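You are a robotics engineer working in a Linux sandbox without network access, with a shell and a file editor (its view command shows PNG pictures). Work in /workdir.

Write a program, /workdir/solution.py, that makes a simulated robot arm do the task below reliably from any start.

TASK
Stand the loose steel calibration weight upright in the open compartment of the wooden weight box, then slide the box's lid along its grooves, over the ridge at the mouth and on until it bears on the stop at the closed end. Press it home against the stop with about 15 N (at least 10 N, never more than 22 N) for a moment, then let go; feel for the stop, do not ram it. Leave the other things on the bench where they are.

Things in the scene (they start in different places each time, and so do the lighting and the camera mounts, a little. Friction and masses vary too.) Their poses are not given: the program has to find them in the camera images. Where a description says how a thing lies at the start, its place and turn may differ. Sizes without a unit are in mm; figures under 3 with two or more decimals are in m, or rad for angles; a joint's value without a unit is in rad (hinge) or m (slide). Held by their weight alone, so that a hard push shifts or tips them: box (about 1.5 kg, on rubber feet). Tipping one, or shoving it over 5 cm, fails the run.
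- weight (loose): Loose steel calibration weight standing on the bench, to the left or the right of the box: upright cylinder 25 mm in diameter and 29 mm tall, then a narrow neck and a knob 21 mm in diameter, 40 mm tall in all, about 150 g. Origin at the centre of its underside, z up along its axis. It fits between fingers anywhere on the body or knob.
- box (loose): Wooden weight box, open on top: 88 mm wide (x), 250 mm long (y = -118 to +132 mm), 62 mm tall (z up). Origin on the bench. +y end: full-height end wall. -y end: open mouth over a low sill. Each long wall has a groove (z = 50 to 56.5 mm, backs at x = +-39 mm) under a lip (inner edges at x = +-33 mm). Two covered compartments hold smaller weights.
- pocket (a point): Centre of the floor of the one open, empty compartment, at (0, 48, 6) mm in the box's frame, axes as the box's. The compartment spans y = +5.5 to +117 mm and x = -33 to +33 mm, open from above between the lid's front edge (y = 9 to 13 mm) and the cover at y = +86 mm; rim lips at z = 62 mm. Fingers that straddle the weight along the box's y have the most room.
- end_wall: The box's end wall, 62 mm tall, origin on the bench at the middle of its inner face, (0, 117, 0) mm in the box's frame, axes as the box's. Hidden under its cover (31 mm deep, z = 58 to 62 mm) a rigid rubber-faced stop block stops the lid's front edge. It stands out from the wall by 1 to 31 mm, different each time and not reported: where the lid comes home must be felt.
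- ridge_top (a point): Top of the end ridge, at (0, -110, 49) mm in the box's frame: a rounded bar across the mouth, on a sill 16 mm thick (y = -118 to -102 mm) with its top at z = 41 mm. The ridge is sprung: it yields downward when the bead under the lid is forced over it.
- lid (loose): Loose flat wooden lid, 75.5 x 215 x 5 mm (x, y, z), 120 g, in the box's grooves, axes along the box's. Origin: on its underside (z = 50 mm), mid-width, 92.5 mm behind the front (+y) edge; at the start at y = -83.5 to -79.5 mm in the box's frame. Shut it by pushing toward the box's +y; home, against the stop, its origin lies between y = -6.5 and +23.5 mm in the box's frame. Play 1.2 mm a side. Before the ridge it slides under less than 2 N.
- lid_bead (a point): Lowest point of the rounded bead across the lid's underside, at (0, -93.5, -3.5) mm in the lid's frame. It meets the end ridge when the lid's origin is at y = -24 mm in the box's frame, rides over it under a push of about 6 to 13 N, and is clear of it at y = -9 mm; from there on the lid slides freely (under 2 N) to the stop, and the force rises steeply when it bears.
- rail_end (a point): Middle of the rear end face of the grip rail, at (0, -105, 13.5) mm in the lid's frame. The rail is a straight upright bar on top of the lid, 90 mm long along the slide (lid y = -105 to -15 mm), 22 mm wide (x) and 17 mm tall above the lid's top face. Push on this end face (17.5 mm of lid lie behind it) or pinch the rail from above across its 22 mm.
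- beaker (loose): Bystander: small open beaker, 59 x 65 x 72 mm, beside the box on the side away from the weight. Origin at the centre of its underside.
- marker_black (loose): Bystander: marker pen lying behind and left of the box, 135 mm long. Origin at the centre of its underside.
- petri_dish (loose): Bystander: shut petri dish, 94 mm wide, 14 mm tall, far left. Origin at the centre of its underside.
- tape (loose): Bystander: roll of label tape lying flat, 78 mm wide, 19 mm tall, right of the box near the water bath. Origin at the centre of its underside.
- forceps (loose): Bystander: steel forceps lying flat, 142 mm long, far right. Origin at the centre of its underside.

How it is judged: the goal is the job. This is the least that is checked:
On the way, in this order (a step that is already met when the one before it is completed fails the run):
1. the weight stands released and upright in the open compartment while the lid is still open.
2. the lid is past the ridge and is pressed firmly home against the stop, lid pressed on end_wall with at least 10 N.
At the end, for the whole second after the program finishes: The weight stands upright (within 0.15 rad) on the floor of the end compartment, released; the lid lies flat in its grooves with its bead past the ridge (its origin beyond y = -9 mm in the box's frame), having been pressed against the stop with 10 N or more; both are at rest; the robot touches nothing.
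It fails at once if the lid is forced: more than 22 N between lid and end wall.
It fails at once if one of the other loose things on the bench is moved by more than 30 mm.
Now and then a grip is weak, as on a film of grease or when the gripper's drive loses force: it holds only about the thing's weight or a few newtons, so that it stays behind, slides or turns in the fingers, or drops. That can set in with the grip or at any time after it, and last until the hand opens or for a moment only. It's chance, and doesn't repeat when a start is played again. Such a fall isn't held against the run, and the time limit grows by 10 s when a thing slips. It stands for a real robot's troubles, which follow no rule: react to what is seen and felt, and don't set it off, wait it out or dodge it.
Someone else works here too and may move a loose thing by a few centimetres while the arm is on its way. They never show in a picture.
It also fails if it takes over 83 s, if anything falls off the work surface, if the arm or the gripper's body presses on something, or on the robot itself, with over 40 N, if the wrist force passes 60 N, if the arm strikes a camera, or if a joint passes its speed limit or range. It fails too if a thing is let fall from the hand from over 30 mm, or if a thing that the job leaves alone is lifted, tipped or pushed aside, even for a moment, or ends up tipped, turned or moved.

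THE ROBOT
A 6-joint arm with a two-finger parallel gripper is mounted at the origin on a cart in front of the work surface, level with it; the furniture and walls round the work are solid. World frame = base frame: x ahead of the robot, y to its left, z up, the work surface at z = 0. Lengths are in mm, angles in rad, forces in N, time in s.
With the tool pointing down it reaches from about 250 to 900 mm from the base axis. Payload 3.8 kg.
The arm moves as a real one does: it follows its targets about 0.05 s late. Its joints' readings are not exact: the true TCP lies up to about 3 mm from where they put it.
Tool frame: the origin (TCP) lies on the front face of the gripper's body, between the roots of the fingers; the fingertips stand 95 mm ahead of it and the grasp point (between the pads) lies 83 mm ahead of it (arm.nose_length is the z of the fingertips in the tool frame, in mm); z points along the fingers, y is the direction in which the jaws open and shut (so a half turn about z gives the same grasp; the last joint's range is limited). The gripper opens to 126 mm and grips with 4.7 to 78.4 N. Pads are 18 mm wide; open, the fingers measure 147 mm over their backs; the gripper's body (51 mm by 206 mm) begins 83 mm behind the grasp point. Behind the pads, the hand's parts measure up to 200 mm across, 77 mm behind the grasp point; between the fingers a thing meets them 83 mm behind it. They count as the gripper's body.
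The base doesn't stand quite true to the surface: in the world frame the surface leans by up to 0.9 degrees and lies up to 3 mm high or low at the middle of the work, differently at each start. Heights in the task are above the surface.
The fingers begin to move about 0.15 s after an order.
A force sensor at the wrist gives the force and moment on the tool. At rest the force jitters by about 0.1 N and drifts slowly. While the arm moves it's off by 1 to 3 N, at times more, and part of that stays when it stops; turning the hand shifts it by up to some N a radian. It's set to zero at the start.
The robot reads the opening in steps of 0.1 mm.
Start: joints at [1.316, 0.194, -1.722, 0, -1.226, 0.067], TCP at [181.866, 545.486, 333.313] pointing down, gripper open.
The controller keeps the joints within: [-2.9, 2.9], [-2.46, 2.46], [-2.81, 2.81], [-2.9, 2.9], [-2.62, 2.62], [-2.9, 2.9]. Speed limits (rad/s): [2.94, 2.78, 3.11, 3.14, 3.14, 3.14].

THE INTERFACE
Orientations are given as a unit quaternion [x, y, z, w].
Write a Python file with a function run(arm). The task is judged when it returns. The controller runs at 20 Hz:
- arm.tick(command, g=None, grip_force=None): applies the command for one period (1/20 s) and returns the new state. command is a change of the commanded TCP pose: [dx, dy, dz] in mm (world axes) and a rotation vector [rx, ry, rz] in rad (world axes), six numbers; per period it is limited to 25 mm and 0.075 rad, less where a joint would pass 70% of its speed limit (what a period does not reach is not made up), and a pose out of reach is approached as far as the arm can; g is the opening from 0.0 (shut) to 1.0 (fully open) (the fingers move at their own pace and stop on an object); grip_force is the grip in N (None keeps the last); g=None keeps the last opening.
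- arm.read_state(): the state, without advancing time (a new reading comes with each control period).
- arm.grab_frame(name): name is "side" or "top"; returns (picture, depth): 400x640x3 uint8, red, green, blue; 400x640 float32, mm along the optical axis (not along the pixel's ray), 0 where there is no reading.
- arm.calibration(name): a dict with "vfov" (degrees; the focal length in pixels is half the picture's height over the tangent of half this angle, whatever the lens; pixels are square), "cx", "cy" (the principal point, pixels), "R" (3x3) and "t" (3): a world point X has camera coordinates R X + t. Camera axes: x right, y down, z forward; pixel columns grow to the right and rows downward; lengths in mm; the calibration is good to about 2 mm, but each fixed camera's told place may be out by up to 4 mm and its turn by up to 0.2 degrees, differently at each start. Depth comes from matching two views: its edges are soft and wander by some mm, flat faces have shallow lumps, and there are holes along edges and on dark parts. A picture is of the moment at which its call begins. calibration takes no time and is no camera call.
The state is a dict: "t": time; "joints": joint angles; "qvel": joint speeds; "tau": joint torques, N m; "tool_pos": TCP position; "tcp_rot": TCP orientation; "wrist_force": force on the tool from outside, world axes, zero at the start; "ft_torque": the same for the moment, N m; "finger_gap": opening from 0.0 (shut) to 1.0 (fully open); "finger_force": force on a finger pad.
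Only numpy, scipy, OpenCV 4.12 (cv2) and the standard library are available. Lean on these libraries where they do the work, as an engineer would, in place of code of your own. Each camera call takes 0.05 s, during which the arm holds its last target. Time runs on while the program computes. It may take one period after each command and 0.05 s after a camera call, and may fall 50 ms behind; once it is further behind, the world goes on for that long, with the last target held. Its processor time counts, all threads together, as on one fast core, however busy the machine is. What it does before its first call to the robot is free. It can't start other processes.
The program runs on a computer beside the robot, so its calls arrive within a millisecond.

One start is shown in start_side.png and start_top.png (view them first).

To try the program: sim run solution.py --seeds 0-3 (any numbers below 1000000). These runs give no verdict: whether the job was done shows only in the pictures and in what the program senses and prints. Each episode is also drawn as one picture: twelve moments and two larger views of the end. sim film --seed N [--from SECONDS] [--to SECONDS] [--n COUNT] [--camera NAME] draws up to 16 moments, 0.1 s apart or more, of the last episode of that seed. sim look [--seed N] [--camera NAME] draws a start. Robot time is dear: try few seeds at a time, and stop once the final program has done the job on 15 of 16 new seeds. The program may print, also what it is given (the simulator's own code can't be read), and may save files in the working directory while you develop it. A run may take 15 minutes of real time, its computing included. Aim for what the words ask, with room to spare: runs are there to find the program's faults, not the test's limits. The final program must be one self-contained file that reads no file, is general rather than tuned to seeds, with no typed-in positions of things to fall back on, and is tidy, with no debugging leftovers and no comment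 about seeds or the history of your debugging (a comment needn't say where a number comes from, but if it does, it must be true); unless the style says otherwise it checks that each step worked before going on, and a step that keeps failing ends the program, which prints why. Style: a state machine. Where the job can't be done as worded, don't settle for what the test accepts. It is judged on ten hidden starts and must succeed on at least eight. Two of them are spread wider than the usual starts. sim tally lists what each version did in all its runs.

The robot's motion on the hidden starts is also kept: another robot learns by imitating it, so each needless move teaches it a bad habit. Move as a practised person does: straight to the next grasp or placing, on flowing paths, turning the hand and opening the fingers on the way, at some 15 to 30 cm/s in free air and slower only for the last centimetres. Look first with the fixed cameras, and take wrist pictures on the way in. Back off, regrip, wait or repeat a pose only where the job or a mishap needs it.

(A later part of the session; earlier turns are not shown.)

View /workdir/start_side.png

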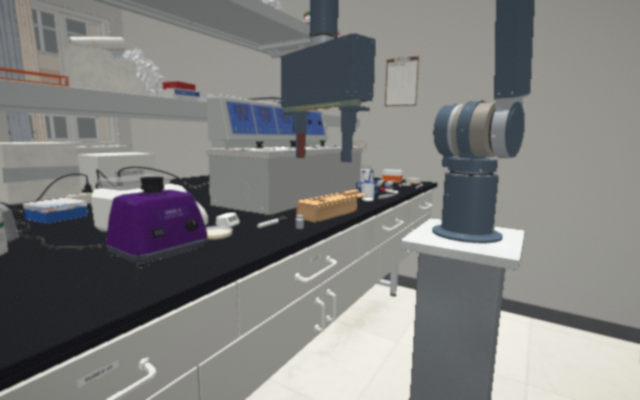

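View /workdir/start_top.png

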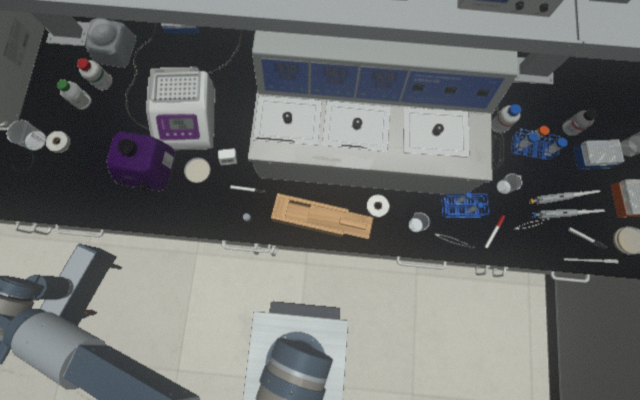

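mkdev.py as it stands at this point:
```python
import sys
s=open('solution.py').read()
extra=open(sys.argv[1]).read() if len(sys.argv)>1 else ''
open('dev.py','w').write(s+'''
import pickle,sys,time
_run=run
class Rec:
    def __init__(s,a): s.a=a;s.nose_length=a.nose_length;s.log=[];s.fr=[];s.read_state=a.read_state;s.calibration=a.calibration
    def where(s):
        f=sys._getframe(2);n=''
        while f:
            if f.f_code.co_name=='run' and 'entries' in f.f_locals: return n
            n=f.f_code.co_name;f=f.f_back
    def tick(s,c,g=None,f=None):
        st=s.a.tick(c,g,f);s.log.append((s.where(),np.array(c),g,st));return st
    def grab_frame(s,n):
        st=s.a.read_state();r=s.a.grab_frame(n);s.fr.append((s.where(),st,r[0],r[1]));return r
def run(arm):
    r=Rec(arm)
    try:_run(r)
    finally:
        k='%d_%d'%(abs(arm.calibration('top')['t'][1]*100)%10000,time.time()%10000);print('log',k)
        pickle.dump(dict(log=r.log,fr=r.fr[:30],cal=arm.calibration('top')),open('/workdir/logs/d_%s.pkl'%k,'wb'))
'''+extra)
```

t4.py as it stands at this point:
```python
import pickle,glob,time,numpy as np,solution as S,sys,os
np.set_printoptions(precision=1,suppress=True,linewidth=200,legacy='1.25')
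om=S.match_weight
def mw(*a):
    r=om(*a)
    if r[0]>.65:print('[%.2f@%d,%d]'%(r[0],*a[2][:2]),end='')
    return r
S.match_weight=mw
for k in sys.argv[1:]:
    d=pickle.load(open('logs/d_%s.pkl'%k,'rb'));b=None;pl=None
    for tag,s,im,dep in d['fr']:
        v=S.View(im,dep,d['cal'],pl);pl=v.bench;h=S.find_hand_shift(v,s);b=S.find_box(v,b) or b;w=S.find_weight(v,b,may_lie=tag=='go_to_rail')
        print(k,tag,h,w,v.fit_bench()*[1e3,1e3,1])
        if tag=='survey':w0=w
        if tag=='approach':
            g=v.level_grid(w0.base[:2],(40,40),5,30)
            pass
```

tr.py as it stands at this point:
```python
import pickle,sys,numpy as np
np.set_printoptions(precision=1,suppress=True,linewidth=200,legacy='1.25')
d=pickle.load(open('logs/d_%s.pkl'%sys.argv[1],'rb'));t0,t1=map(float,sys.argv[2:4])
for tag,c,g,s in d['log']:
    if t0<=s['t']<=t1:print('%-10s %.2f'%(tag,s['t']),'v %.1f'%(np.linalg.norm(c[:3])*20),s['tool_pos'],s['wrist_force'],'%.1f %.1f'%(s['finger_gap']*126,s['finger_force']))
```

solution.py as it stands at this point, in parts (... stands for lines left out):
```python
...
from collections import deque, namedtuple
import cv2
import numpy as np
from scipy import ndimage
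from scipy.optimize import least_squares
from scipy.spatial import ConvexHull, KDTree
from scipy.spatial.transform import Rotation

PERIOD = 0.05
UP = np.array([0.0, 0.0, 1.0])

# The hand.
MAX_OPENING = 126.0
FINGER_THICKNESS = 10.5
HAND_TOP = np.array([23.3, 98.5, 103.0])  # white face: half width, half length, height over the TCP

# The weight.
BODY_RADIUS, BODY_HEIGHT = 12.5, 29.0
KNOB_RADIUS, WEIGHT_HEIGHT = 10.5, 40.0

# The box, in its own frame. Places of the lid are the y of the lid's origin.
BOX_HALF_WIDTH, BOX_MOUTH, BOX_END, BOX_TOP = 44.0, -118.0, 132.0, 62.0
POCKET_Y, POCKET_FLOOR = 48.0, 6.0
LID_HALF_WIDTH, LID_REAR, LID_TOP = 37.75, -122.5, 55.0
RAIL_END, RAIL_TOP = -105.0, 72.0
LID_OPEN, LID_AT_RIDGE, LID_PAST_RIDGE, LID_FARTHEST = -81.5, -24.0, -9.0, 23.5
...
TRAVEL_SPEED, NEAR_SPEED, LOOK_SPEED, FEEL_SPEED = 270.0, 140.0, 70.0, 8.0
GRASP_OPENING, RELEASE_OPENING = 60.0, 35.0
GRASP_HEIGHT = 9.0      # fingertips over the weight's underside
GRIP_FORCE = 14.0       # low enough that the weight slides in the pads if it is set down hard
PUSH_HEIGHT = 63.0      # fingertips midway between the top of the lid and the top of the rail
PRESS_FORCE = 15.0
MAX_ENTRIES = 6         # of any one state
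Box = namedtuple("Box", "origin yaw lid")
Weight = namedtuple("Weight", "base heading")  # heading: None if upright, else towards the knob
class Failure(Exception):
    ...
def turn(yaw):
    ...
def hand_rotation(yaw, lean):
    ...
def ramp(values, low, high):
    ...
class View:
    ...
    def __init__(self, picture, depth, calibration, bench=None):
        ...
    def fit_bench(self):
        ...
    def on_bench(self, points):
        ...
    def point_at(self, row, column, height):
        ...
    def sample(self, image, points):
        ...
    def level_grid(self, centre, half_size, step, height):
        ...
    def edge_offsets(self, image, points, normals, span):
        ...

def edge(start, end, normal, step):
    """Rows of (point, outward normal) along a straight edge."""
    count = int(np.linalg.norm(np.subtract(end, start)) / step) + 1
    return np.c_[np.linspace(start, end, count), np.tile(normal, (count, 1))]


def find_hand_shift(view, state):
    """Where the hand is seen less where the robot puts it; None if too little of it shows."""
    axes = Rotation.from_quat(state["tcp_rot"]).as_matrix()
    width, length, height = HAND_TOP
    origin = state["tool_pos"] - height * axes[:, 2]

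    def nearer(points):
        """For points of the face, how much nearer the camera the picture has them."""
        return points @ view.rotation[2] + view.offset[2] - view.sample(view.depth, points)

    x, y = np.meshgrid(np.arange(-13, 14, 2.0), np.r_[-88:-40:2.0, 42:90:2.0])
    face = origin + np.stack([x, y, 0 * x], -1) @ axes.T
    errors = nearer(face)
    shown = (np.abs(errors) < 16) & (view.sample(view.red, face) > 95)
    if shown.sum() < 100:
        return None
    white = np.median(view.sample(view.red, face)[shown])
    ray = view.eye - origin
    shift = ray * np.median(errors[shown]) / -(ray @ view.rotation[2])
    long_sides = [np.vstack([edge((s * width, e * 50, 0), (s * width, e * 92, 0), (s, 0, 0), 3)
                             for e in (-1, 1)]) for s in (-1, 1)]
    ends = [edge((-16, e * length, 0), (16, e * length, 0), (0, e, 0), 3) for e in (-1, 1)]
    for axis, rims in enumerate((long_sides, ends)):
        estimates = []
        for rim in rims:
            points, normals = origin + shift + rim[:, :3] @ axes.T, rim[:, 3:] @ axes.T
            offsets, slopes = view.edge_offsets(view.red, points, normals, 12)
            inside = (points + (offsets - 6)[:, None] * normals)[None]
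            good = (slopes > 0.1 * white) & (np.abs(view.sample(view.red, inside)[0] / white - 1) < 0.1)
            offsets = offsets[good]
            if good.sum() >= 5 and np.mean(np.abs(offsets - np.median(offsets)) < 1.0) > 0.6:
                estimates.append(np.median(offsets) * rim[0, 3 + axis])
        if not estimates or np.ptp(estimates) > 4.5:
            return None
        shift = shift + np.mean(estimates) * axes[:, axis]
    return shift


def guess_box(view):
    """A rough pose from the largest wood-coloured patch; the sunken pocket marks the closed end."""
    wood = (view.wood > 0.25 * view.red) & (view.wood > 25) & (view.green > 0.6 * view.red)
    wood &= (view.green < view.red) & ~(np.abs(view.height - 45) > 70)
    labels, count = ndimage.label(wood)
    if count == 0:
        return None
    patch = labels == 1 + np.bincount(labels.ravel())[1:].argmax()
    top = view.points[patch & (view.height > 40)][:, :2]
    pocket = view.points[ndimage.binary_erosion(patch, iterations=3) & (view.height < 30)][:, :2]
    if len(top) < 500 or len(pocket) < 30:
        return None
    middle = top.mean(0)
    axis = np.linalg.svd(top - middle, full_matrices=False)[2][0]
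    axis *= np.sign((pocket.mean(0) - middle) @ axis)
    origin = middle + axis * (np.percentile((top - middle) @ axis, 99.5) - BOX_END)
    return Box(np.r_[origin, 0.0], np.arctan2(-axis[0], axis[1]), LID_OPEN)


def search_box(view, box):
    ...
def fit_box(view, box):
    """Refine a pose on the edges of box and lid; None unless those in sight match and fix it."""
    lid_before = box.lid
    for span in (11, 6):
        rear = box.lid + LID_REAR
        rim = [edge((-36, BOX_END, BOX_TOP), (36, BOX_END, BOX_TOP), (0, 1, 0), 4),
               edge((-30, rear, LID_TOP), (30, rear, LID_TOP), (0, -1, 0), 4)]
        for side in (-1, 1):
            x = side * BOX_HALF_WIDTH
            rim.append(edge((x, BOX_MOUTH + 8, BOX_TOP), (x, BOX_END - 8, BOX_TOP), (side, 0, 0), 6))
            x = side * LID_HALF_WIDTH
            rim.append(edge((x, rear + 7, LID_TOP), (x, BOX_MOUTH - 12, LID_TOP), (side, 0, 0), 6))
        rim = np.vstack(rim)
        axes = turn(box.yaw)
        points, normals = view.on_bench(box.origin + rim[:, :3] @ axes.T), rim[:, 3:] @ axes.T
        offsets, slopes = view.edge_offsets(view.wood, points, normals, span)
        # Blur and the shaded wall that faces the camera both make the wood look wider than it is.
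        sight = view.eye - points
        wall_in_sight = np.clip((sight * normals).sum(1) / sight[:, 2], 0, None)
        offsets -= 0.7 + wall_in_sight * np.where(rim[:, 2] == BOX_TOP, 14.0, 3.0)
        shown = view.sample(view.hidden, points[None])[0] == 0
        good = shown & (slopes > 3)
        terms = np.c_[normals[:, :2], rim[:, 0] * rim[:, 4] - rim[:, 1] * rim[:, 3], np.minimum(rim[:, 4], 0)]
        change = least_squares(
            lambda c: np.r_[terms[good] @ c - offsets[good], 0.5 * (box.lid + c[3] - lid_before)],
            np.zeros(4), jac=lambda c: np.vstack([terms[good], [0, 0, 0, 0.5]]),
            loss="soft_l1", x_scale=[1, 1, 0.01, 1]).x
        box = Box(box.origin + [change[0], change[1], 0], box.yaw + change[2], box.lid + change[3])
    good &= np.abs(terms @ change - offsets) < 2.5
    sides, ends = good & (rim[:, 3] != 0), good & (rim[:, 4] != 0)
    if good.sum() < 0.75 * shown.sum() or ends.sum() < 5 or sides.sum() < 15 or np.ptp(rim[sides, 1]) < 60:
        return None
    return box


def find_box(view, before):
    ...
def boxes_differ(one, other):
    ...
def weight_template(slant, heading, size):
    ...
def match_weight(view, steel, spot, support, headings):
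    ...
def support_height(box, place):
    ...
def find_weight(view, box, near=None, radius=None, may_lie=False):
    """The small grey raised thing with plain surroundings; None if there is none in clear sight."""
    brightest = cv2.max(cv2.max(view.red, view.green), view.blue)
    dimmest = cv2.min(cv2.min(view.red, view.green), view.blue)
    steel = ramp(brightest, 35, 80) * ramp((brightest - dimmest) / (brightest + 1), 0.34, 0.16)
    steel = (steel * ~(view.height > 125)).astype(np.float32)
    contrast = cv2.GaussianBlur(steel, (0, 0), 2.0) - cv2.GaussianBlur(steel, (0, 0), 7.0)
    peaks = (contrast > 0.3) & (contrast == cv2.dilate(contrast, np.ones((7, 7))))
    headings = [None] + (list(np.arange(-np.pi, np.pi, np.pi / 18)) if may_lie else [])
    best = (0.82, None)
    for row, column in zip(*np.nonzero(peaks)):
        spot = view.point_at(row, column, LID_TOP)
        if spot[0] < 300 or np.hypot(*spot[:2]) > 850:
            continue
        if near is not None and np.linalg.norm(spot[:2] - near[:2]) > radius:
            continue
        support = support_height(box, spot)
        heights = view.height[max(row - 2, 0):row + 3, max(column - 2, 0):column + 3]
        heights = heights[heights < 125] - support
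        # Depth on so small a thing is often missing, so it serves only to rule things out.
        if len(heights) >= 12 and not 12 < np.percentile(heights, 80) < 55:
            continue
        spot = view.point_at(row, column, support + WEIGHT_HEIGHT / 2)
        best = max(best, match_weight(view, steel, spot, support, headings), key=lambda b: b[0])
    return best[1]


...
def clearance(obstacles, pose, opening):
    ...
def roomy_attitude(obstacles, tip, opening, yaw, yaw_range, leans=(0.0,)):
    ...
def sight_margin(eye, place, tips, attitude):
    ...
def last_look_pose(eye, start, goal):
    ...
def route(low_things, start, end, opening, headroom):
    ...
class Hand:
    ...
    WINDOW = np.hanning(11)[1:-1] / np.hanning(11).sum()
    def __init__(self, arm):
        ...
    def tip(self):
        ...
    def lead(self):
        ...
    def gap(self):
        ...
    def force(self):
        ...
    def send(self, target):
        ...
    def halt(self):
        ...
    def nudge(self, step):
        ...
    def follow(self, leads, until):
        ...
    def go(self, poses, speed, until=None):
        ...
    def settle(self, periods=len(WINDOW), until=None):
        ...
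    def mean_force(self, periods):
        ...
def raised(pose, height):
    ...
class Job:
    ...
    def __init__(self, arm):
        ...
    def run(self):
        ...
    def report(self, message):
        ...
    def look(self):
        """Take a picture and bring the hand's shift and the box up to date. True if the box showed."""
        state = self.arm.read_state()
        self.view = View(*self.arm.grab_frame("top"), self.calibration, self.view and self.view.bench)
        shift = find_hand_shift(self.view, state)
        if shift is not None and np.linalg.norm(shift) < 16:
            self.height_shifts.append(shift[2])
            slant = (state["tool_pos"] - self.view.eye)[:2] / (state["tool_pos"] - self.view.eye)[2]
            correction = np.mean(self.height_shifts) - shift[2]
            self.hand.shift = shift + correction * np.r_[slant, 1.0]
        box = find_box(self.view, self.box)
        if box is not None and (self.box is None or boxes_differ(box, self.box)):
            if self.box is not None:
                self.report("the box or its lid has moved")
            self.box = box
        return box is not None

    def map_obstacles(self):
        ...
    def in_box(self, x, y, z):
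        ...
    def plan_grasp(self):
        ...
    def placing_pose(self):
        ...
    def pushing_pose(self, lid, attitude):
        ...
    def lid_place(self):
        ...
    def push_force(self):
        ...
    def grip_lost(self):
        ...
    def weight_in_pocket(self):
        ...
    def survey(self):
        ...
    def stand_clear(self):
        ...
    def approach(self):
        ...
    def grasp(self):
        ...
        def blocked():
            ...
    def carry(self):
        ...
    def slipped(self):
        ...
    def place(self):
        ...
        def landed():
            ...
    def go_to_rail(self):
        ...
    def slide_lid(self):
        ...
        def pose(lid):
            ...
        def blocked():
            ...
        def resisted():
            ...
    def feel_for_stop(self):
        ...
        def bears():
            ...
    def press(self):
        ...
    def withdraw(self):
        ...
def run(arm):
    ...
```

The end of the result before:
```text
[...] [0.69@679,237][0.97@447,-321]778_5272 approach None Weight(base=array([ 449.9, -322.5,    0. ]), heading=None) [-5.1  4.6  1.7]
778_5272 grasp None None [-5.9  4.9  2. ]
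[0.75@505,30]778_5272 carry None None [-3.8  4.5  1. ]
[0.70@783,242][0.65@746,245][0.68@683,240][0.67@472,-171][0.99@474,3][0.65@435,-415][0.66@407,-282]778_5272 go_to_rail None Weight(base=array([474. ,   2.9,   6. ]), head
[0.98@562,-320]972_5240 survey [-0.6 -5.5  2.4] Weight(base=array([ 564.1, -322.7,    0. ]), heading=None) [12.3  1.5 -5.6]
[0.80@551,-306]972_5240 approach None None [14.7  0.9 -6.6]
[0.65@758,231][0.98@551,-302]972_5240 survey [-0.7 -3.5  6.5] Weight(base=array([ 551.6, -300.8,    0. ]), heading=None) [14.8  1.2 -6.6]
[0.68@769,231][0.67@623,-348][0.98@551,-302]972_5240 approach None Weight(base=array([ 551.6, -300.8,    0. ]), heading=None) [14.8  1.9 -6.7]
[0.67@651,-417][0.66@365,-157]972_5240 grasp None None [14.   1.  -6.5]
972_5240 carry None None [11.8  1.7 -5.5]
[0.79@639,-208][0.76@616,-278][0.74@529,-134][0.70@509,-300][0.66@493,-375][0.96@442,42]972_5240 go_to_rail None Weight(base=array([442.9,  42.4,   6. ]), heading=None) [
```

```bash
cd /workdir; cat > t6.py <<'E'
import pickle,numpy as np,sys
np.set_printoptions(precision=1,suppress=True,linewidth=200,legacy='1.25')
s=open('solution.py').read().replace("            offsets = offsets[good]\n","            print('    ',rim[0,3:],offsets,(slopes/white*100).round().astype(int),good*1)\n            offsets = offsets[good]\n")
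exec(s)
for k,i in(('2223_5259',1),('2223_5259',3),('1206_5242',1),('778_5272',0)):
    d=pickle.load(open('logs/d_%s.pkl'%k,'rb'));tag,s,im,dep=d['fr'][i];print(k,tag,find_hand_shift(View(im,dep,d['cal']),s))
E
python3 t6.py
```

```text
     [-1.  0.  0.] [  6.4   6.3   5.4   3.7   2.6   1.7   0.4  -1.5  -4.3  -6.5  -9.3 -11.    8.7   9.4  10.8   2.8   3.    3.    3.1   3.1   3.    3.1   3.2   3.3   3.4   3.2   3.2   3.3   3.5   3.5] [ 3  3  4  4  5  7  7  7  7  8  6  4  1  1  1 13 12 13 13 12 13 13 13 13 13 14 12 13 12 13] [0 0 0 0 0 0 0 0 0 0 0 0 0 0 0 1 1 1 1 1 1 1 1 1 1 1 1 1 1 1]
     [1. 0. 0.] [  3.7 -10.5  -9.6  -8.   -2.  -10.4  -8.9  -4.5  -1.1   2.3   9.7   9.1   6.4   3.4   3.6   0.4   0.4   0.4   0.3   0.2   0.3   0.3   0.2  -0.    0.    0.1   0.1   0.4   0.2  -0.3] [ 2  2  2  2  1  2  2  2  2  2  2  3  3  3  4 13 12 13 12 12 12 12 13 12 13 13 13 13 12 13] [0 0 0 0 0 0 0 0 0 0 0 0 0 0 0 1 1 1 1 1 1 1 1 1 1 1 1 1 1 1]
     [ 0. -1.  0.] [  1.2   6.1  10.4 -11.   -9.7  -8.5  -8.8  -8.5  -6.6   4.6   2.9] [0 1 1 4 6 8 7 3 3 2 5] [0 0 0 0 0 0 0 0 0 0 0]
     [0. 1. 0.] [1.8 1.7 2.1 1.7 2.2 1.7 2.  1.7 2.  2.3 2.1] [ 9  9  9  9  9  9 10  9 10  9  9] [0 0 0 0 0 0 0 0 0 0 0]
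2223_5259 approach None
     [-1.  0.  0.] [  0.5  -0.4  -1.6  -2.   -2.6  -5.4 -10.1  -1.4  -1.2   8.3  -9.8  -2.   -0.2   0.9   1.5   2.4   2.3   2.5   2.4   2.3   2.4   2.7   2.5   2.5   2.7   2.8   2.6   2.7   2.9   2.8] [ 6  5  5  5  5  3  1  1  0  1  0  1  1  2  3 13 12 11 12 12 12 11 12 12 11 12 13 12 12 12] [0 0 0 0 0 0 0 0 0 0 0 0 0 0 0 1 1 1 1 1 1 1 1 1 1 1 1 1 1 1]
     [1. 0. 0.] [ -3.7  -5.5  -7.9  -4.7  -7.6  -8.5  -7.9  -6.9 -10.8   9.8  -9.   -9.3 -10.5 -10.2  -8.3   0.5   0.7   0.3   0.3   0.4   0.4   0.1   0.3   0.4   0.2   0.3   0.3   0.2   0.   -0.1] [ 2  2  2  2  2  2  2  1  1  1  1  1  1  1  1 13 12 12 12 12 11 12 13 12 12 13 12 12 12 13] [0 0 0 0 0 0 0 0 0 0 0 0 0 0 0 1 1 1 1 1 1 1 1 1 1 1 1 1 1 1]
     [ 0. -1.  0.] [0.  2.1 2.3 2.5 3.2 3.3 3.4 4.6 4.7 6.1 6. ] [0 0 1 1 1 1 1 1 1 1 1] [0 0 0 0 0 0 0 0 0 0 0]
     [0. 1. 0.] [1.2 1.3 1.3 1.3 1.4 1.5 1.7 1.5 1.9 2.8 2.4] [8 8 7 8 8 7 8 9 8 8 8] [0 0 0 0 0 0 0 0 0 0 0]
2223_5259 carry None
1206_5242 approach None
     [-1.  0.  0.] [-2.6 -2.8 -3.  -3.2 -2.9 -2.5 -0.4  0.1  4.3 -5.9  3.5  1.8  1.   4.1 10.1 -2.1 -2.  -2.6 -2.3 -2.2 -2.  -2.  -2.1 -2.2 -2.  -1.8 -2.1 -2.  -1.9 -1.7] [13 12 13 13 12  6  2  0  1  1  1  1  1  1  1 12 12 12 12 12 12 12 12 12 12 12 12 11 11 11] [1 1 1 1 1 0 0 0 0 0 0 0 0 0 0 1 1 1 1 1 1 1 1 1 1 1 1 1 1 1]
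     [1. 0. 0.] [  1.9   1.9   2.2   2.3   2.    2.2 -10.   -6.   -2.4   0.3   3.9   6.5   9.6  10.7  10.8   1.1   1.1   1.4   1.7   1.    0.8   0.9   0.5   1.2   1.3   0.7   1.5   1.2   1.2   0.7] [3 3 4 4 2 3 3 3 3 4 4 5 6 5 2 2 2 3 3 3 3 1 2 3 3 3 3 4 3 3] [0 0 0 0 0 0 0 0 0 0 0 0 0 0 0 0 0 0 0 0 0 0 0 0 0 0 0 0 0 0]
     [ 0. -1.  0.] [ 0.   0.  11.7  0.   0.   3.8  3.8  3.   0.   9.   0. ] [0 0 0 0 0 1 4 2 0 0 0] [0 0 0 0 0 0 0 0 0 0 0]
     [0. 1. 0.] [3.2 3.2 3.6 3.9 3.8 3.7 3.3 3.6 3.6 3.3 3.5] [ 9  9 10 10 10  9 10 10  9 10  9] [0 0 0 0 0 0 0 0 0 0 0]
778_5272 survey None
```

```bash
cd /workdir; sed -i 's/slopes > 0.1 \* white/slopes > 0.055 * white/; s/np.array(\[23.3, 98.5/np.array([24.5, 98.5/; s/best = (0.82, None)/best = (0.87, None)/' solution.py; cat > t7.py <<'E'
import pickle,glob,numpy as np,solution as S
np.set_printoptions(precision=1,suppress=True,linewidth=200,legacy='1.25')
for fn in sorted(glob.glob('logs/d_*_52*')):
    d=pickle.load(open(fn,'rb'));print(fn[7:-4],*['%s %s'%(tag[:4],S.find_hand_shift(S.View(im,dep,d['cal']),s)) for tag,s,im,dep in d['fr']])
E
python3 t7.py
```

```text
1206_5242 surv [ 3.5 -3.   5.5] appr None surv [0.3 1.4 4.5] appr None gras [-0.7  2.4  7.6] carr [1.5 0.1 4.3] go_t [0.5 2.  5.7]
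1653_5261 surv [ 1.4 -1.1  3.4] appr None gras [-3.2  0.7  0.9] carr [-0.5  1.3  1.4] go_t [-1.8  1.4  0.7]
1679_5272 surv [ 0.5 -1.6  5.3] appr [-3.1  3.9  6.8] gras None carr [-2.4  1.1  6.7] go_t [-2.7  2.3  1.9]
1789_5262 surv [ 4.3 -0.   2.9] appr [0.2 1.4 5.4] gras [0.7 0.9 5.2] carr [ 2.1 -0.1  3. ] go_t [0.8 0.8 4.4]
2223_5259 surv [-0.  -2.2  0.2] appr [-0.7 -2.3 -0.5] gras [ 0.3 -2.5 -1.7] carr [-0.8 -1.7 -0.1] go_t [-1.7 -3.6 -0.7]
2747_5259 surv [-4.5 -2.5  1.3] appr [-8.3  0.4  1.4] gras [-7.1 -1.1  0.8] carr [-6.5 -2.3  1.6] go_t [-6.3 -1.5 -1.4]
2820_5273 surv [-2.5  6.3 -3.2] appr [-0.8  1.9 -3.1] gras [-2.4  2.9 -1.2] carr [-2.1  3.8 -3.3] go_t [-2.   2.8 -4. ]
3600_5237 surv [-0.7  1.6 -0.7] appr [-2.3  1.7 -1. ] gras [-2.   0.9  0.2] carr [-3.7  2.4 -2.2] go_t [-5.1  4.1 -1. ]
778_5272 surv [4.4 1.5 0.8] appr None gras [3.5 1.5 1.8] carr [3.9 2.  2.5] go_t [3.5 0.4 0.1]
972_5240 surv [-0.1 -4.4  2.4] appr [-2.3 -2.4  6.9] surv [-1.9 -1.8  6.2] appr None gras [-2.5 -2.7  4.7] carr [-1.6 -2.6  4.9] go_t [-1.8 -2.2  4.9]
```

```bash
cd /workdir; cat > t6.py <<'E'
import pickle,numpy as np,sys
np.set_printoptions(precision=1,suppress=True,linewidth=200,legacy='1.25')
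s=open('solution.py').read().replace("            offsets = offsets[good]\n","            print('    ',rim[0,3:],offsets[good])\n            offsets = offsets[good]\n").replace("    if shown.sum() < 100","    print(shown.sum(),np.percentile(errors,[10,25,50,75,90]))\n    if shown.sum() < 100")
exec(s)
for k,i in(('1206_5242',1),('1206_5242',3),('1653_5261',1),('778_5272',1),('1679_5272',2),('972_5240',3)):
    d=pickle.load(open('logs/d_%s.pkl'%k,'rb'));tag,s,im,dep=d['fr'][i];print(k,tag,find_hand_shift(View(im,dep,d['cal']),s))
E
python3 t6.py
```

```text
99 [   8.1  176.1  206.1  395.1 1089.5]
1206_5242 approach None
100 [   7.4  171.7  220.5  380.6 1082.4]
     [-1.  0.  0.] []
     [1. 0. 0.] [-5.8 -3.  -0.2  1.3  1.5  1.6  1.8  1.8  1.8  1.9  0.2  0.5  0.3  0.2  0.3  0.1 -0.1 -0.2  0.1  0.2  0.1 -0.1]
1206_5242 approach None
111 [   4.3  167.9  223.5  451.1 1143.4]
     [-1.  0.  0.] [-10.   -8.6  -4.5  -0.9   0.2   0.5   2.8   2.8   2.5   2.6   2.8   2.9   2.9]
     [1. 0. 0.] [-8.5 -6.4 -3.8 -2.3 -0.8 -0.5 -0.9 -0.9 -0.6 -2.  -2.7 -2.3 -2.6 -2.7 -2.7 -2.6 -2.8 -2.2]
1653_5261 approach None
379 [ -2.5  -1.3   1.6 178.2 789.9]
     [-1.  0.  0.] []
     [1. 0. 0.] [ 2.1  2.1  2.4  2.1  2.4  2.8  2.8  2.9  3.1  3.6  3.3  3.2  3.2  3.4  3.7  1.9  2.   1.8  2.   2.   1.3  1.2  0.9  1.1  1.1  0.9  0.6  0.4  0.5 -0. ]
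778_5272 approach None
83 [ 11.  186.2 325.8 340.3 901.2]
1679_5272 grasp None
2 [188.3 193.6 289.5 313.1 818.8]
972_5240 approach None
```

```bash
cd /workdir; python3 - <<'E'
s=open('solution.py').read()
a=s.index("def find_hand_shift");b=s.index("def guess_box")
s=s[:a]+'''def hand_face(state):
    """Centre and axes of the hand's white top face, by the robot's readings."""
    axes = Rotation.from_quat(state["tcp_rot"]).as_matrix()
    return state["tool_pos"] - HAND_TOP[2] * axes[:, 2], axes


def find_height_shift(view, state):
    """How much higher the hand is seen than the robot puts it; None if too little of it shows."""
    centre, axes = hand_face(state)
    x, y = np.meshgrid(np.arange(-13, 14, 2.0), np.r_[-88:-40:2.0, 42:90:2.0])
    face = centre + np.stack([x, y, 0 * x], -1) @ axes.T
    nearer = face @ view.rotation[2] + view.offset[2] - view.sample(view.depth, face)
    shown = (np.abs(nearer) < 16) & (view.sample(view.red, face) > 95)
    ray = view.eye - centre
    return np.median(nearer[shown]) * ray[2] / -(ray @ view.rotation[2]) if shown.sum() >= 120 else None


def find_hand_shift(view, state, shift):
    """Correct `shift`, along and across the hand, by those edges of its white face that show."""
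    centre, axes = hand_face(state)
    width, length, _ = HAND_TOP
    x, y = np.meshgrid(np.arange(-14, 15, 4.0), np.r_[-88:-70:3.0, 73:90:3.0])
    face = centre + shift + np.stack([x, y, 0 * x], -1) @ axes.T
    white = np.percentile(view.sample(view.red, face), 80)
    long_sides = [np.vstack([edge((s * width, e * 56, 0), (s * width, e * 92, 0), (s, 0, 0), 3)
                             for e in (-1, 1)]) for s in (-1, 1)]
    ends = [edge((-16, e * length, 0), (16, e * length, 0), (0, e, 0), 3) for e in (-1, 1)]
    for axis, rims in enumerate((long_sides, ends)):
        estimates = []
        for rim in rims:
            points, normals = centre + shift + rim[:, :3] @ axes.T, rim[:, 3:] @ axes.T
            offsets, slopes = view.edge_offsets(view.red, points, normals, 12)
            inside = view.sample(view.red, (points + (offsets - 6)[:, None] * normals)[None])[0]
            offsets = offsets[(slopes > 0.055 * white) & (np.abs(inside / white - 1) < 0.1)]
            agreeing = np.abs(offsets[:, None] - offsets) < 1.0
            if agreeing.sum(1).max(initial=0) >= 7:
                estimates.append(offsets[agreeing[agreeing.sum(1).argmax()]].mean() * rim[0, 3 + axis])
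        if white > 95 and estimates and np.ptp(estimates) < 4:
            shift = shift + np.mean(estimates) * axes[:, axis]
    return shift


'''+s[b:]
a=s.index("        shift = find_hand_shift(self.view");b=s.index("        box = find_box(self.view")
s=s[:a]+'''        height_shift = find_height_shift(self.view, state)
        if height_shift is not None:
            self.height_shifts.append(height_shift)
            self.hand.shift = np.r_[self.hand.shift[:2], np.mean(self.height_shifts)]
        self.hand.shift[:2] = find_hand_shift(self.view, state, self.hand.shift)[:2]
'''+s[b:]
open('solution.py','w').write(s)
E
cat > t7.py <<'E'
import pickle,glob,numpy as np,solution as S
np.set_printoptions(precision=1,suppress=True,linewidth=200,legacy='1.25')
for fn in sorted(glob.glob('logs/d_*_52*')):
    d=pickle.load(open(fn,'rb'));sh=np.zeros(3);H=[];print(fn[7:-4],end=' ')
    for tag,s,im,dep in d['fr']:
        v=S.View(im,dep,d['cal']);h=S.find_height_shift(v,s)
        if h is not None:H.append(h);sh[2]=np.mean(H)
        sh[:2]=S.find_hand_shift(v,s,sh)[:2];print(tag[:4],sh,end=' ')
    print()
E
python3 t7.py
```

```text
1206_5242 surv [ 3.5 -3.2  5.5] appr [-0.3  0.9  5.5] surv [0.3 1.5 5. ] appr [-0.2  1.1  5. ] gras [-0.3  1.7  5.9] carr [1.2 0.1 5.5] go_t [0.5 2.  5.5] 
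1653_5261 surv [ 1.3 -1.3  3.4] appr [-2.8  1.1  3.4] gras [-3.8  1.3  3.4] carr [-0.8  1.3  2.4] go_t [-2.   1.7  1.9] 
1679_5272 surv [ 0.5 -1.8  5.3] appr [-2.9  3.5  6.4] gras [-5.1  5.9  6.4] carr [-2.4  1.1  6.5] go_t [-3.4  2.8  5.3] 
1789_5262 surv [ 4.2 -0.   2.9] appr [0.7 0.8 2.9] gras [0.9 0.5 4.1] carr [ 1.9 -0.1  3.7] go_t [0.9 0.6 3.9] 
2223_5259 surv [-0.1 -2.3  0.2] appr [-0.9 -2.4  0. ] gras [-0.6 -2.9 -0.5] carr [-0.9 -1.7 -0.4] go_t [-1.8 -3.3 -0.4] 
2747_5259 surv [-4.5 -2.5  1.3] appr [-8.4  0.5  2.4] gras [-7.6 -0.7  1.9] carr [-6.5 -2.2  1.8] go_t [-6.6 -0.1  1.2] 
2820_5273 surv [-2.5  6.3 -3.1] appr [-0.9  2.  -3. ] gras [-2.2  2.4 -2.4] carr [-2.3  4.  -2.6] go_t [-2.4  3.1 -2.9] 
3600_5237 surv [-0.6  1.4 -0.7] appr [-2.2  1.6 -0.6] gras [-2.3  1.  -0.3] carr [-4.   2.6 -0.8] go_t [-5.3  4.2 -0.8] 
778_5272 surv [4.5 1.6 0.9] appr [ 4.2  0.4 -0.1] gras [3.6 1.1 0.5] carr [4.1 1.5 1. ] go_t [3.5 1.4 0.8] 
972_5240 surv [-0.2 -4.4  2.4] appr [-2.  -3.   4.8] surv [-2.  -1.9  5.4] appr [-2.  -1.9  5.4] gras [-2.7 -2.5  5.2] carr [-1.7 -2.4  5.1] go_t [-1.8 -2.3  5.1]
```

```bash
cd /workdir; cat > drop.py <<'E'
_tick=Rec.tick
def tick(s,c,g=None,f=None):
    if s.where()=='carry' and not hasattr(s,'n0'): s.n0=len(s.log)+int(np.random.default_rng().integers(12,36));print('drop after',s.n0-len(s.log))
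    if hasattr(s,'n0') and s.n0<=len(s.log)<s.n0+3: g=27/126
    return _tick(s,c,g,f)
Rec.tick=tick
def slipped(self):
    self.hand.settle();self.stand_clear()
    for i in range(4):
        self.look();print(self.hand.state['t'],find_weight(self.view,self.box,may_lie=True));self.hand.settle(10)
Job.slipped=slipped
E
python3 mkdev.py drop.py; sim run dev.py --seeds 15-22 | grep -v drawn | tee out.txt; python3 - <<'E'
import pickle,cv2,numpy as np,re
T=[]
for k in re.findall(r'log (\S+)',open('out.txt').read()):
    d=pickle.load(open('logs/d_%s.pkl'%k,'rb'));T.append(cv2.resize(d['fr'][-1][2][165:265,160:480,::-1],None,fx=3,fy=3,interpolation=cv2.INTER_CUBIC))
cv2.imwrite('a.png',np.vstack([np.hstack(T[i:i+2]) for i in range(0,8,2)]))
E
```

View /workdir/a.png

```text
seed 15: ran (14.36 s, 1.56 s of it while the program computed)
  peaks (forces smoothed over 0.04 s; joint_speed as a share of its limit): {'wrist_N': 2.78, 'joint_speed': 0.31}
  printed:
    drop after 20
    9.35 Weight(base=array([ 492.68862062, -220.47151272,    0.        ]), heading=np.float64(-1.9198621771937638))
    10.2417 Weight(base=array([ 492.68862062, -220.47151272,    0.        ]), heading=np.float64(-1.9198621771937638))
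    11.1917 Weight(base=array([ 492.68862062, -220.47151272,    0.        ]), heading=np.float64(-1.9198621771937638))
    12.1417 Weight(base=array([ 492.68862062, -220.47151272,    0.        ]), heading=np.float64(-1.9198621771937638))
    log 1523_6222
seed 16: ran (14.82 s, 2.48 s of it while the program computed)
  peaks (forces smoothed over 0.04 s; joint_speed as a share of its limit): {'wrist_N': 2.41, 'joint_speed': 0.37}; upsets: ['weight was moved 20 mm at 3.3 s']
  printed:
      4.2 s  the weight has been moved by 20 mm
    drop after 12
    8.9 Weight(base=array([ 488.40296489, -310.55339505,    0.        ]), heading=np.float64(1.5707963267948912))
    10.0583 Weight(base=array([ 488.40296489, -310.55339505,    0.        ]), heading=np.float64(1.5707963267948912))
    11.1667 Weight(base=array([ 488.40296489, -310.55339505,    0.        ]), heading=np.float64(1.5707963267948912))
    12.3917 Weight(base=array([ 488.40296489, -310.55339505,    0.        ]), heading=np.float64(1.5707963267948912))
    log 673_6221
seed 17: ran (1.6 s)
  peaks (forces smoothed over 0.04 s; joint_speed as a share of its limit): {'wrist_N': 0.03, 'joint_speed': 0.0}
  printed:
      0.0 s  the weight cannot be made out
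      0.0 s  the weight cannot be made out
      0.0 s  the weight cannot be made out
      0.0 s  the weight cannot be made out
      0.0 s  the weight cannot be made out
      0.0 s  the weight cannot be made out
    Stopped: 'survey' was tried 6 times without success
    log 208_6213
seed 18: ran (11.86 s, 1.61 s of it while the program computed)
  peaks (forces smoothed over 0.04 s; joint_speed as a share of its limit): {'wrist_N': 2.55, 'joint_speed': 0.31}; upsets: ['weight was moved 35 mm at 1.2 s']
  printed:
      1.6 s  the weight has been moved by 35 mm
    drop after 19
    6.8 Weight(base=array([505.78597275, 136.89790064,   6.        ]), heading=None)
    7.7417 Weight(base=array([505.78597275, 136.89790064,   6.        ]), heading=None)
    8.6917 Weight(base=array([505.78597275, 136.89790064,   6.        ]), heading=None)
    9.6667 Weight(base=array([505.78597275, 136.89790064,   6.        ]), heading=None)
    log 1360_6222
seed 19: ran (11.66 s, 1.51 s of it while the program computed)
  peaks (forces smoothed over 0.04 s; joint_speed as a share of its limit): {'wrist_N': 2.6, 'joint_speed': 0.34}
  printed:
    drop after 24
    6.65 Weight(base=array([472.61287764, 212.88072396,   0.        ]), heading=None)
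    7.5583 Weight(base=array([472.61287764, 213.88072396,   0.        ]), heading=None)
    8.45 Weight(base=array([472.61287764, 213.88072396,   0.        ]), heading=None)
    9.4417 Weight(base=array([472.61287764, 213.88072396,   0.        ]), heading=None)
    log 2170_6225
seed 20: ran (11.42 s, 1.27 s of it while the program computed)
  peaks (forces smoothed over 0.04 s; joint_speed as a share of its limit): {'wrist_N': 2.66, 'joint_speed': 0.37}; upsets: ['weight was moved 26 mm at 1.1 s']
  printed:
      0.0 s  the box cannot be made out
      1.8 s  the weight has been moved by 27 mm
    drop after 21
    6.65 Weight(base=array([492.03622951, 132.51116431,   0.        ]), heading=np.float64(1.5707963267948912))
    7.4667 Weight(base=array([492.03622951, 132.51116431,   0.        ]), heading=np.float64(1.5707963267948912))
    8.3583 Weight(base=array([491.51817947, 132.50317467,   0.        ]), heading=np.float64(1.5707963267948912))
    9.225 Weight(base=array([491.51817947, 132.50317467,   0.        ]), heading=np.float64(1.5707963267948912))
    log 1491_6232
seed 21: ran (13.72 s, 1.27 s of it while the program computed)
  peaks (forces smoothed over 0.04 s; joint_speed as a share of its limit): {'wrist_N': 2.72, 'joint_speed': 0.37}
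  printed:
    drop after 26
    8.95 Weight(base=array([494.44690136,  67.05293255,   6.        ]), heading=np.float64(-2.617993877991495))
    9.8167 Weight(base=array([494.9199515 ,  67.98509894,   6.        ]), heading=np.float64(-2.617993877991495))
    10.6833 Weight(base=array([494.9199515 ,  67.98509894,   6.        ]), heading=np.float64(-2.617993877991495))
    11.5917 Weight(base=array([493.9199515 ,  67.98509894,   6.        ]), heading=np.float64(-2.617993877991495))
    log 3928_6233
seed 22: ran (13.67 s, 1.47 s of it while the program computed)
  peaks (forces smoothed over 0.04 s; joint_speed as a share of its limit): {'wrist_N': 2.97, 'joint_speed': 0.38}
  printed:
    drop after 21
    8.75 Weight(base=array([ 402.2511643 , -191.83118841,    0.        ]), heading=np.float64(0.5235987755982947))
    9.675 Weight(base=array([ 402.2511643 , -190.83118841,    0.        ]), heading=np.float64(0.5235987755982947))
    10.575 Weight(base=array([ 402.2511643 , -190.83118841,    0.        ]), heading=np.float64(0.5235987755982947))
    11.4583 Weight(base=array([ 402.2511643 , -190.83118841,    0.        ]), heading=np.float64(0.5235987755982947))
    log 3272_6234
8 run
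```

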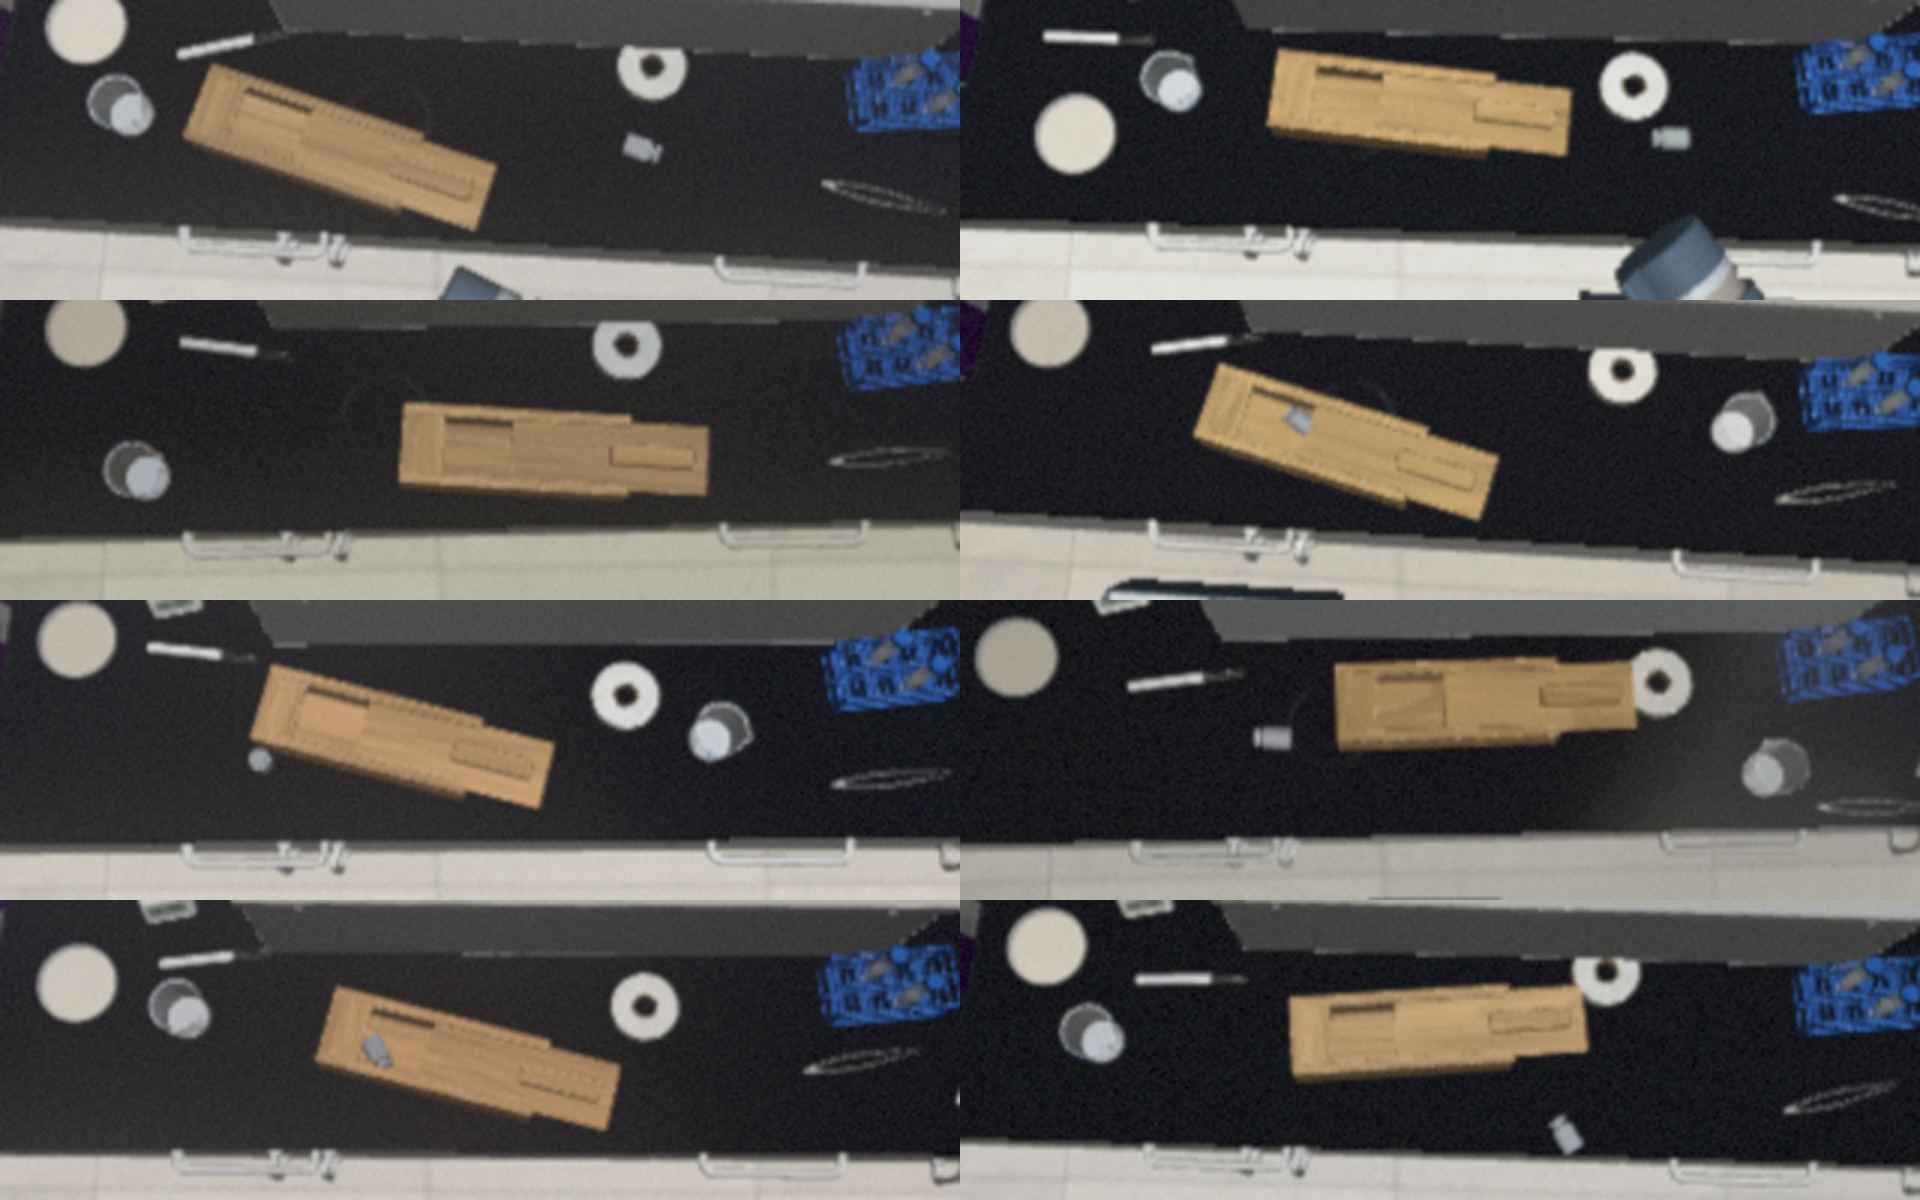

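```bash
cd /workdir; python3 - <<'E'
import pickle,cv2,numpy as np,solution as S
T=[]
for k in('208_6213','1491_6232'):
    d=pickle.load(open('logs/d_%s.pkl'%k,'rb'));T.append(cv2.resize(d['fr'][0][2][120:300,:,::-1],None,fx=3,fy=3,interpolation=cv2.INTER_CUBIC))
cv2.imwrite('a.png',np.vstack(T))
s=open('solution.py').read().replace("    if good.sum() < 0.75","    print(good.sum(),shown.sum(),ends.sum(),box,(terms @ change - offsets).round(1))\n    if good.sum() < 0.75");exec(s)
tag,s,im,dep=d['fr'][0];v=View(im,dep,d['cal']);print(guess_box(v));print(find_box(v,None))
E
python3 t4.py 208_6213 2>&1 | head -3
```

View /workdir/a.png

```text
Box(origin=array([520.25793, -75.40573,   0.     ], dtype=float32), yaw=np.float32(0.021161038), lid=-81.5)
104 139 35 Box(origin=array([522.7505202 , -74.35331951,   0.        ]), yaw=np.float64(0.021823286702560493), lid=np.float64(-82.37664833719786)) [ 0.4  0.9  0.9 -0.2  0.1 -0.2  0.   0.   0.2  0.2 -0.3  0.  -0.2 -0.4
 -0.4 -0.2 -0.4 -0.3  0.   0.1 -0.3 -0.2 -0.1 -0.   0.2 -0.1  0.1 -0.
 -0.2 -0.6 -0.5  0.2  0.4  0.5  0.3  4.1  3.4  3.2 -1.7  2.9  3.1 -0.4
 -0.2  0.8  1.4  2.3 -2.3  2.6  2.8  1.5  3.3  2.9  3.4  3.9  3.6  3.2
  3.   1.6 -3.4 -3.1 -3.  -3.7 -3.5 -4.1 -3.9  2.6  2.6  2.9  3.4 -4.4
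 -4.5 -4.4 -4.2 -4.5 -4.3 -0.9 -1.1 -0.8 -0.5 -0.4 -0.1 -0.5 -0.1 -1.4
 -1.5 -1.2 -1.5  0.2 -0.1 -0.5 -0.4 -0.7 -0.8 -1.1 -0.8 -0.9 -0.8 -0.6
  0.1  0.3  0.2  0.2  0.   0.3 -0.2 -0.1 -0.3 -0.7 -0.6 -0.6 -0.4 -0.5
 -0.4 -0.1 -0.1 -0.3  0.2  0.1  0.4  0.2  0.4  0.   0.2  0.2  0.2  0.1
  0.  -0.8 -0.6  0.7  0.9  0.8  0.7  0.3  0.7  0.7  0.4 -0.  -0. ]
None
Traceback (most recent call last):
  File "/workdir/t4.py", line 12, in <module>
    v=S.View(im,dep,d['cal'],pl);pl=v.bench;h=S.find_hand_shift(v,s);b=S.find_box(v,b) or b;w=S.find_weight(v,b,may_lie=tag=='go_to_rail')
```

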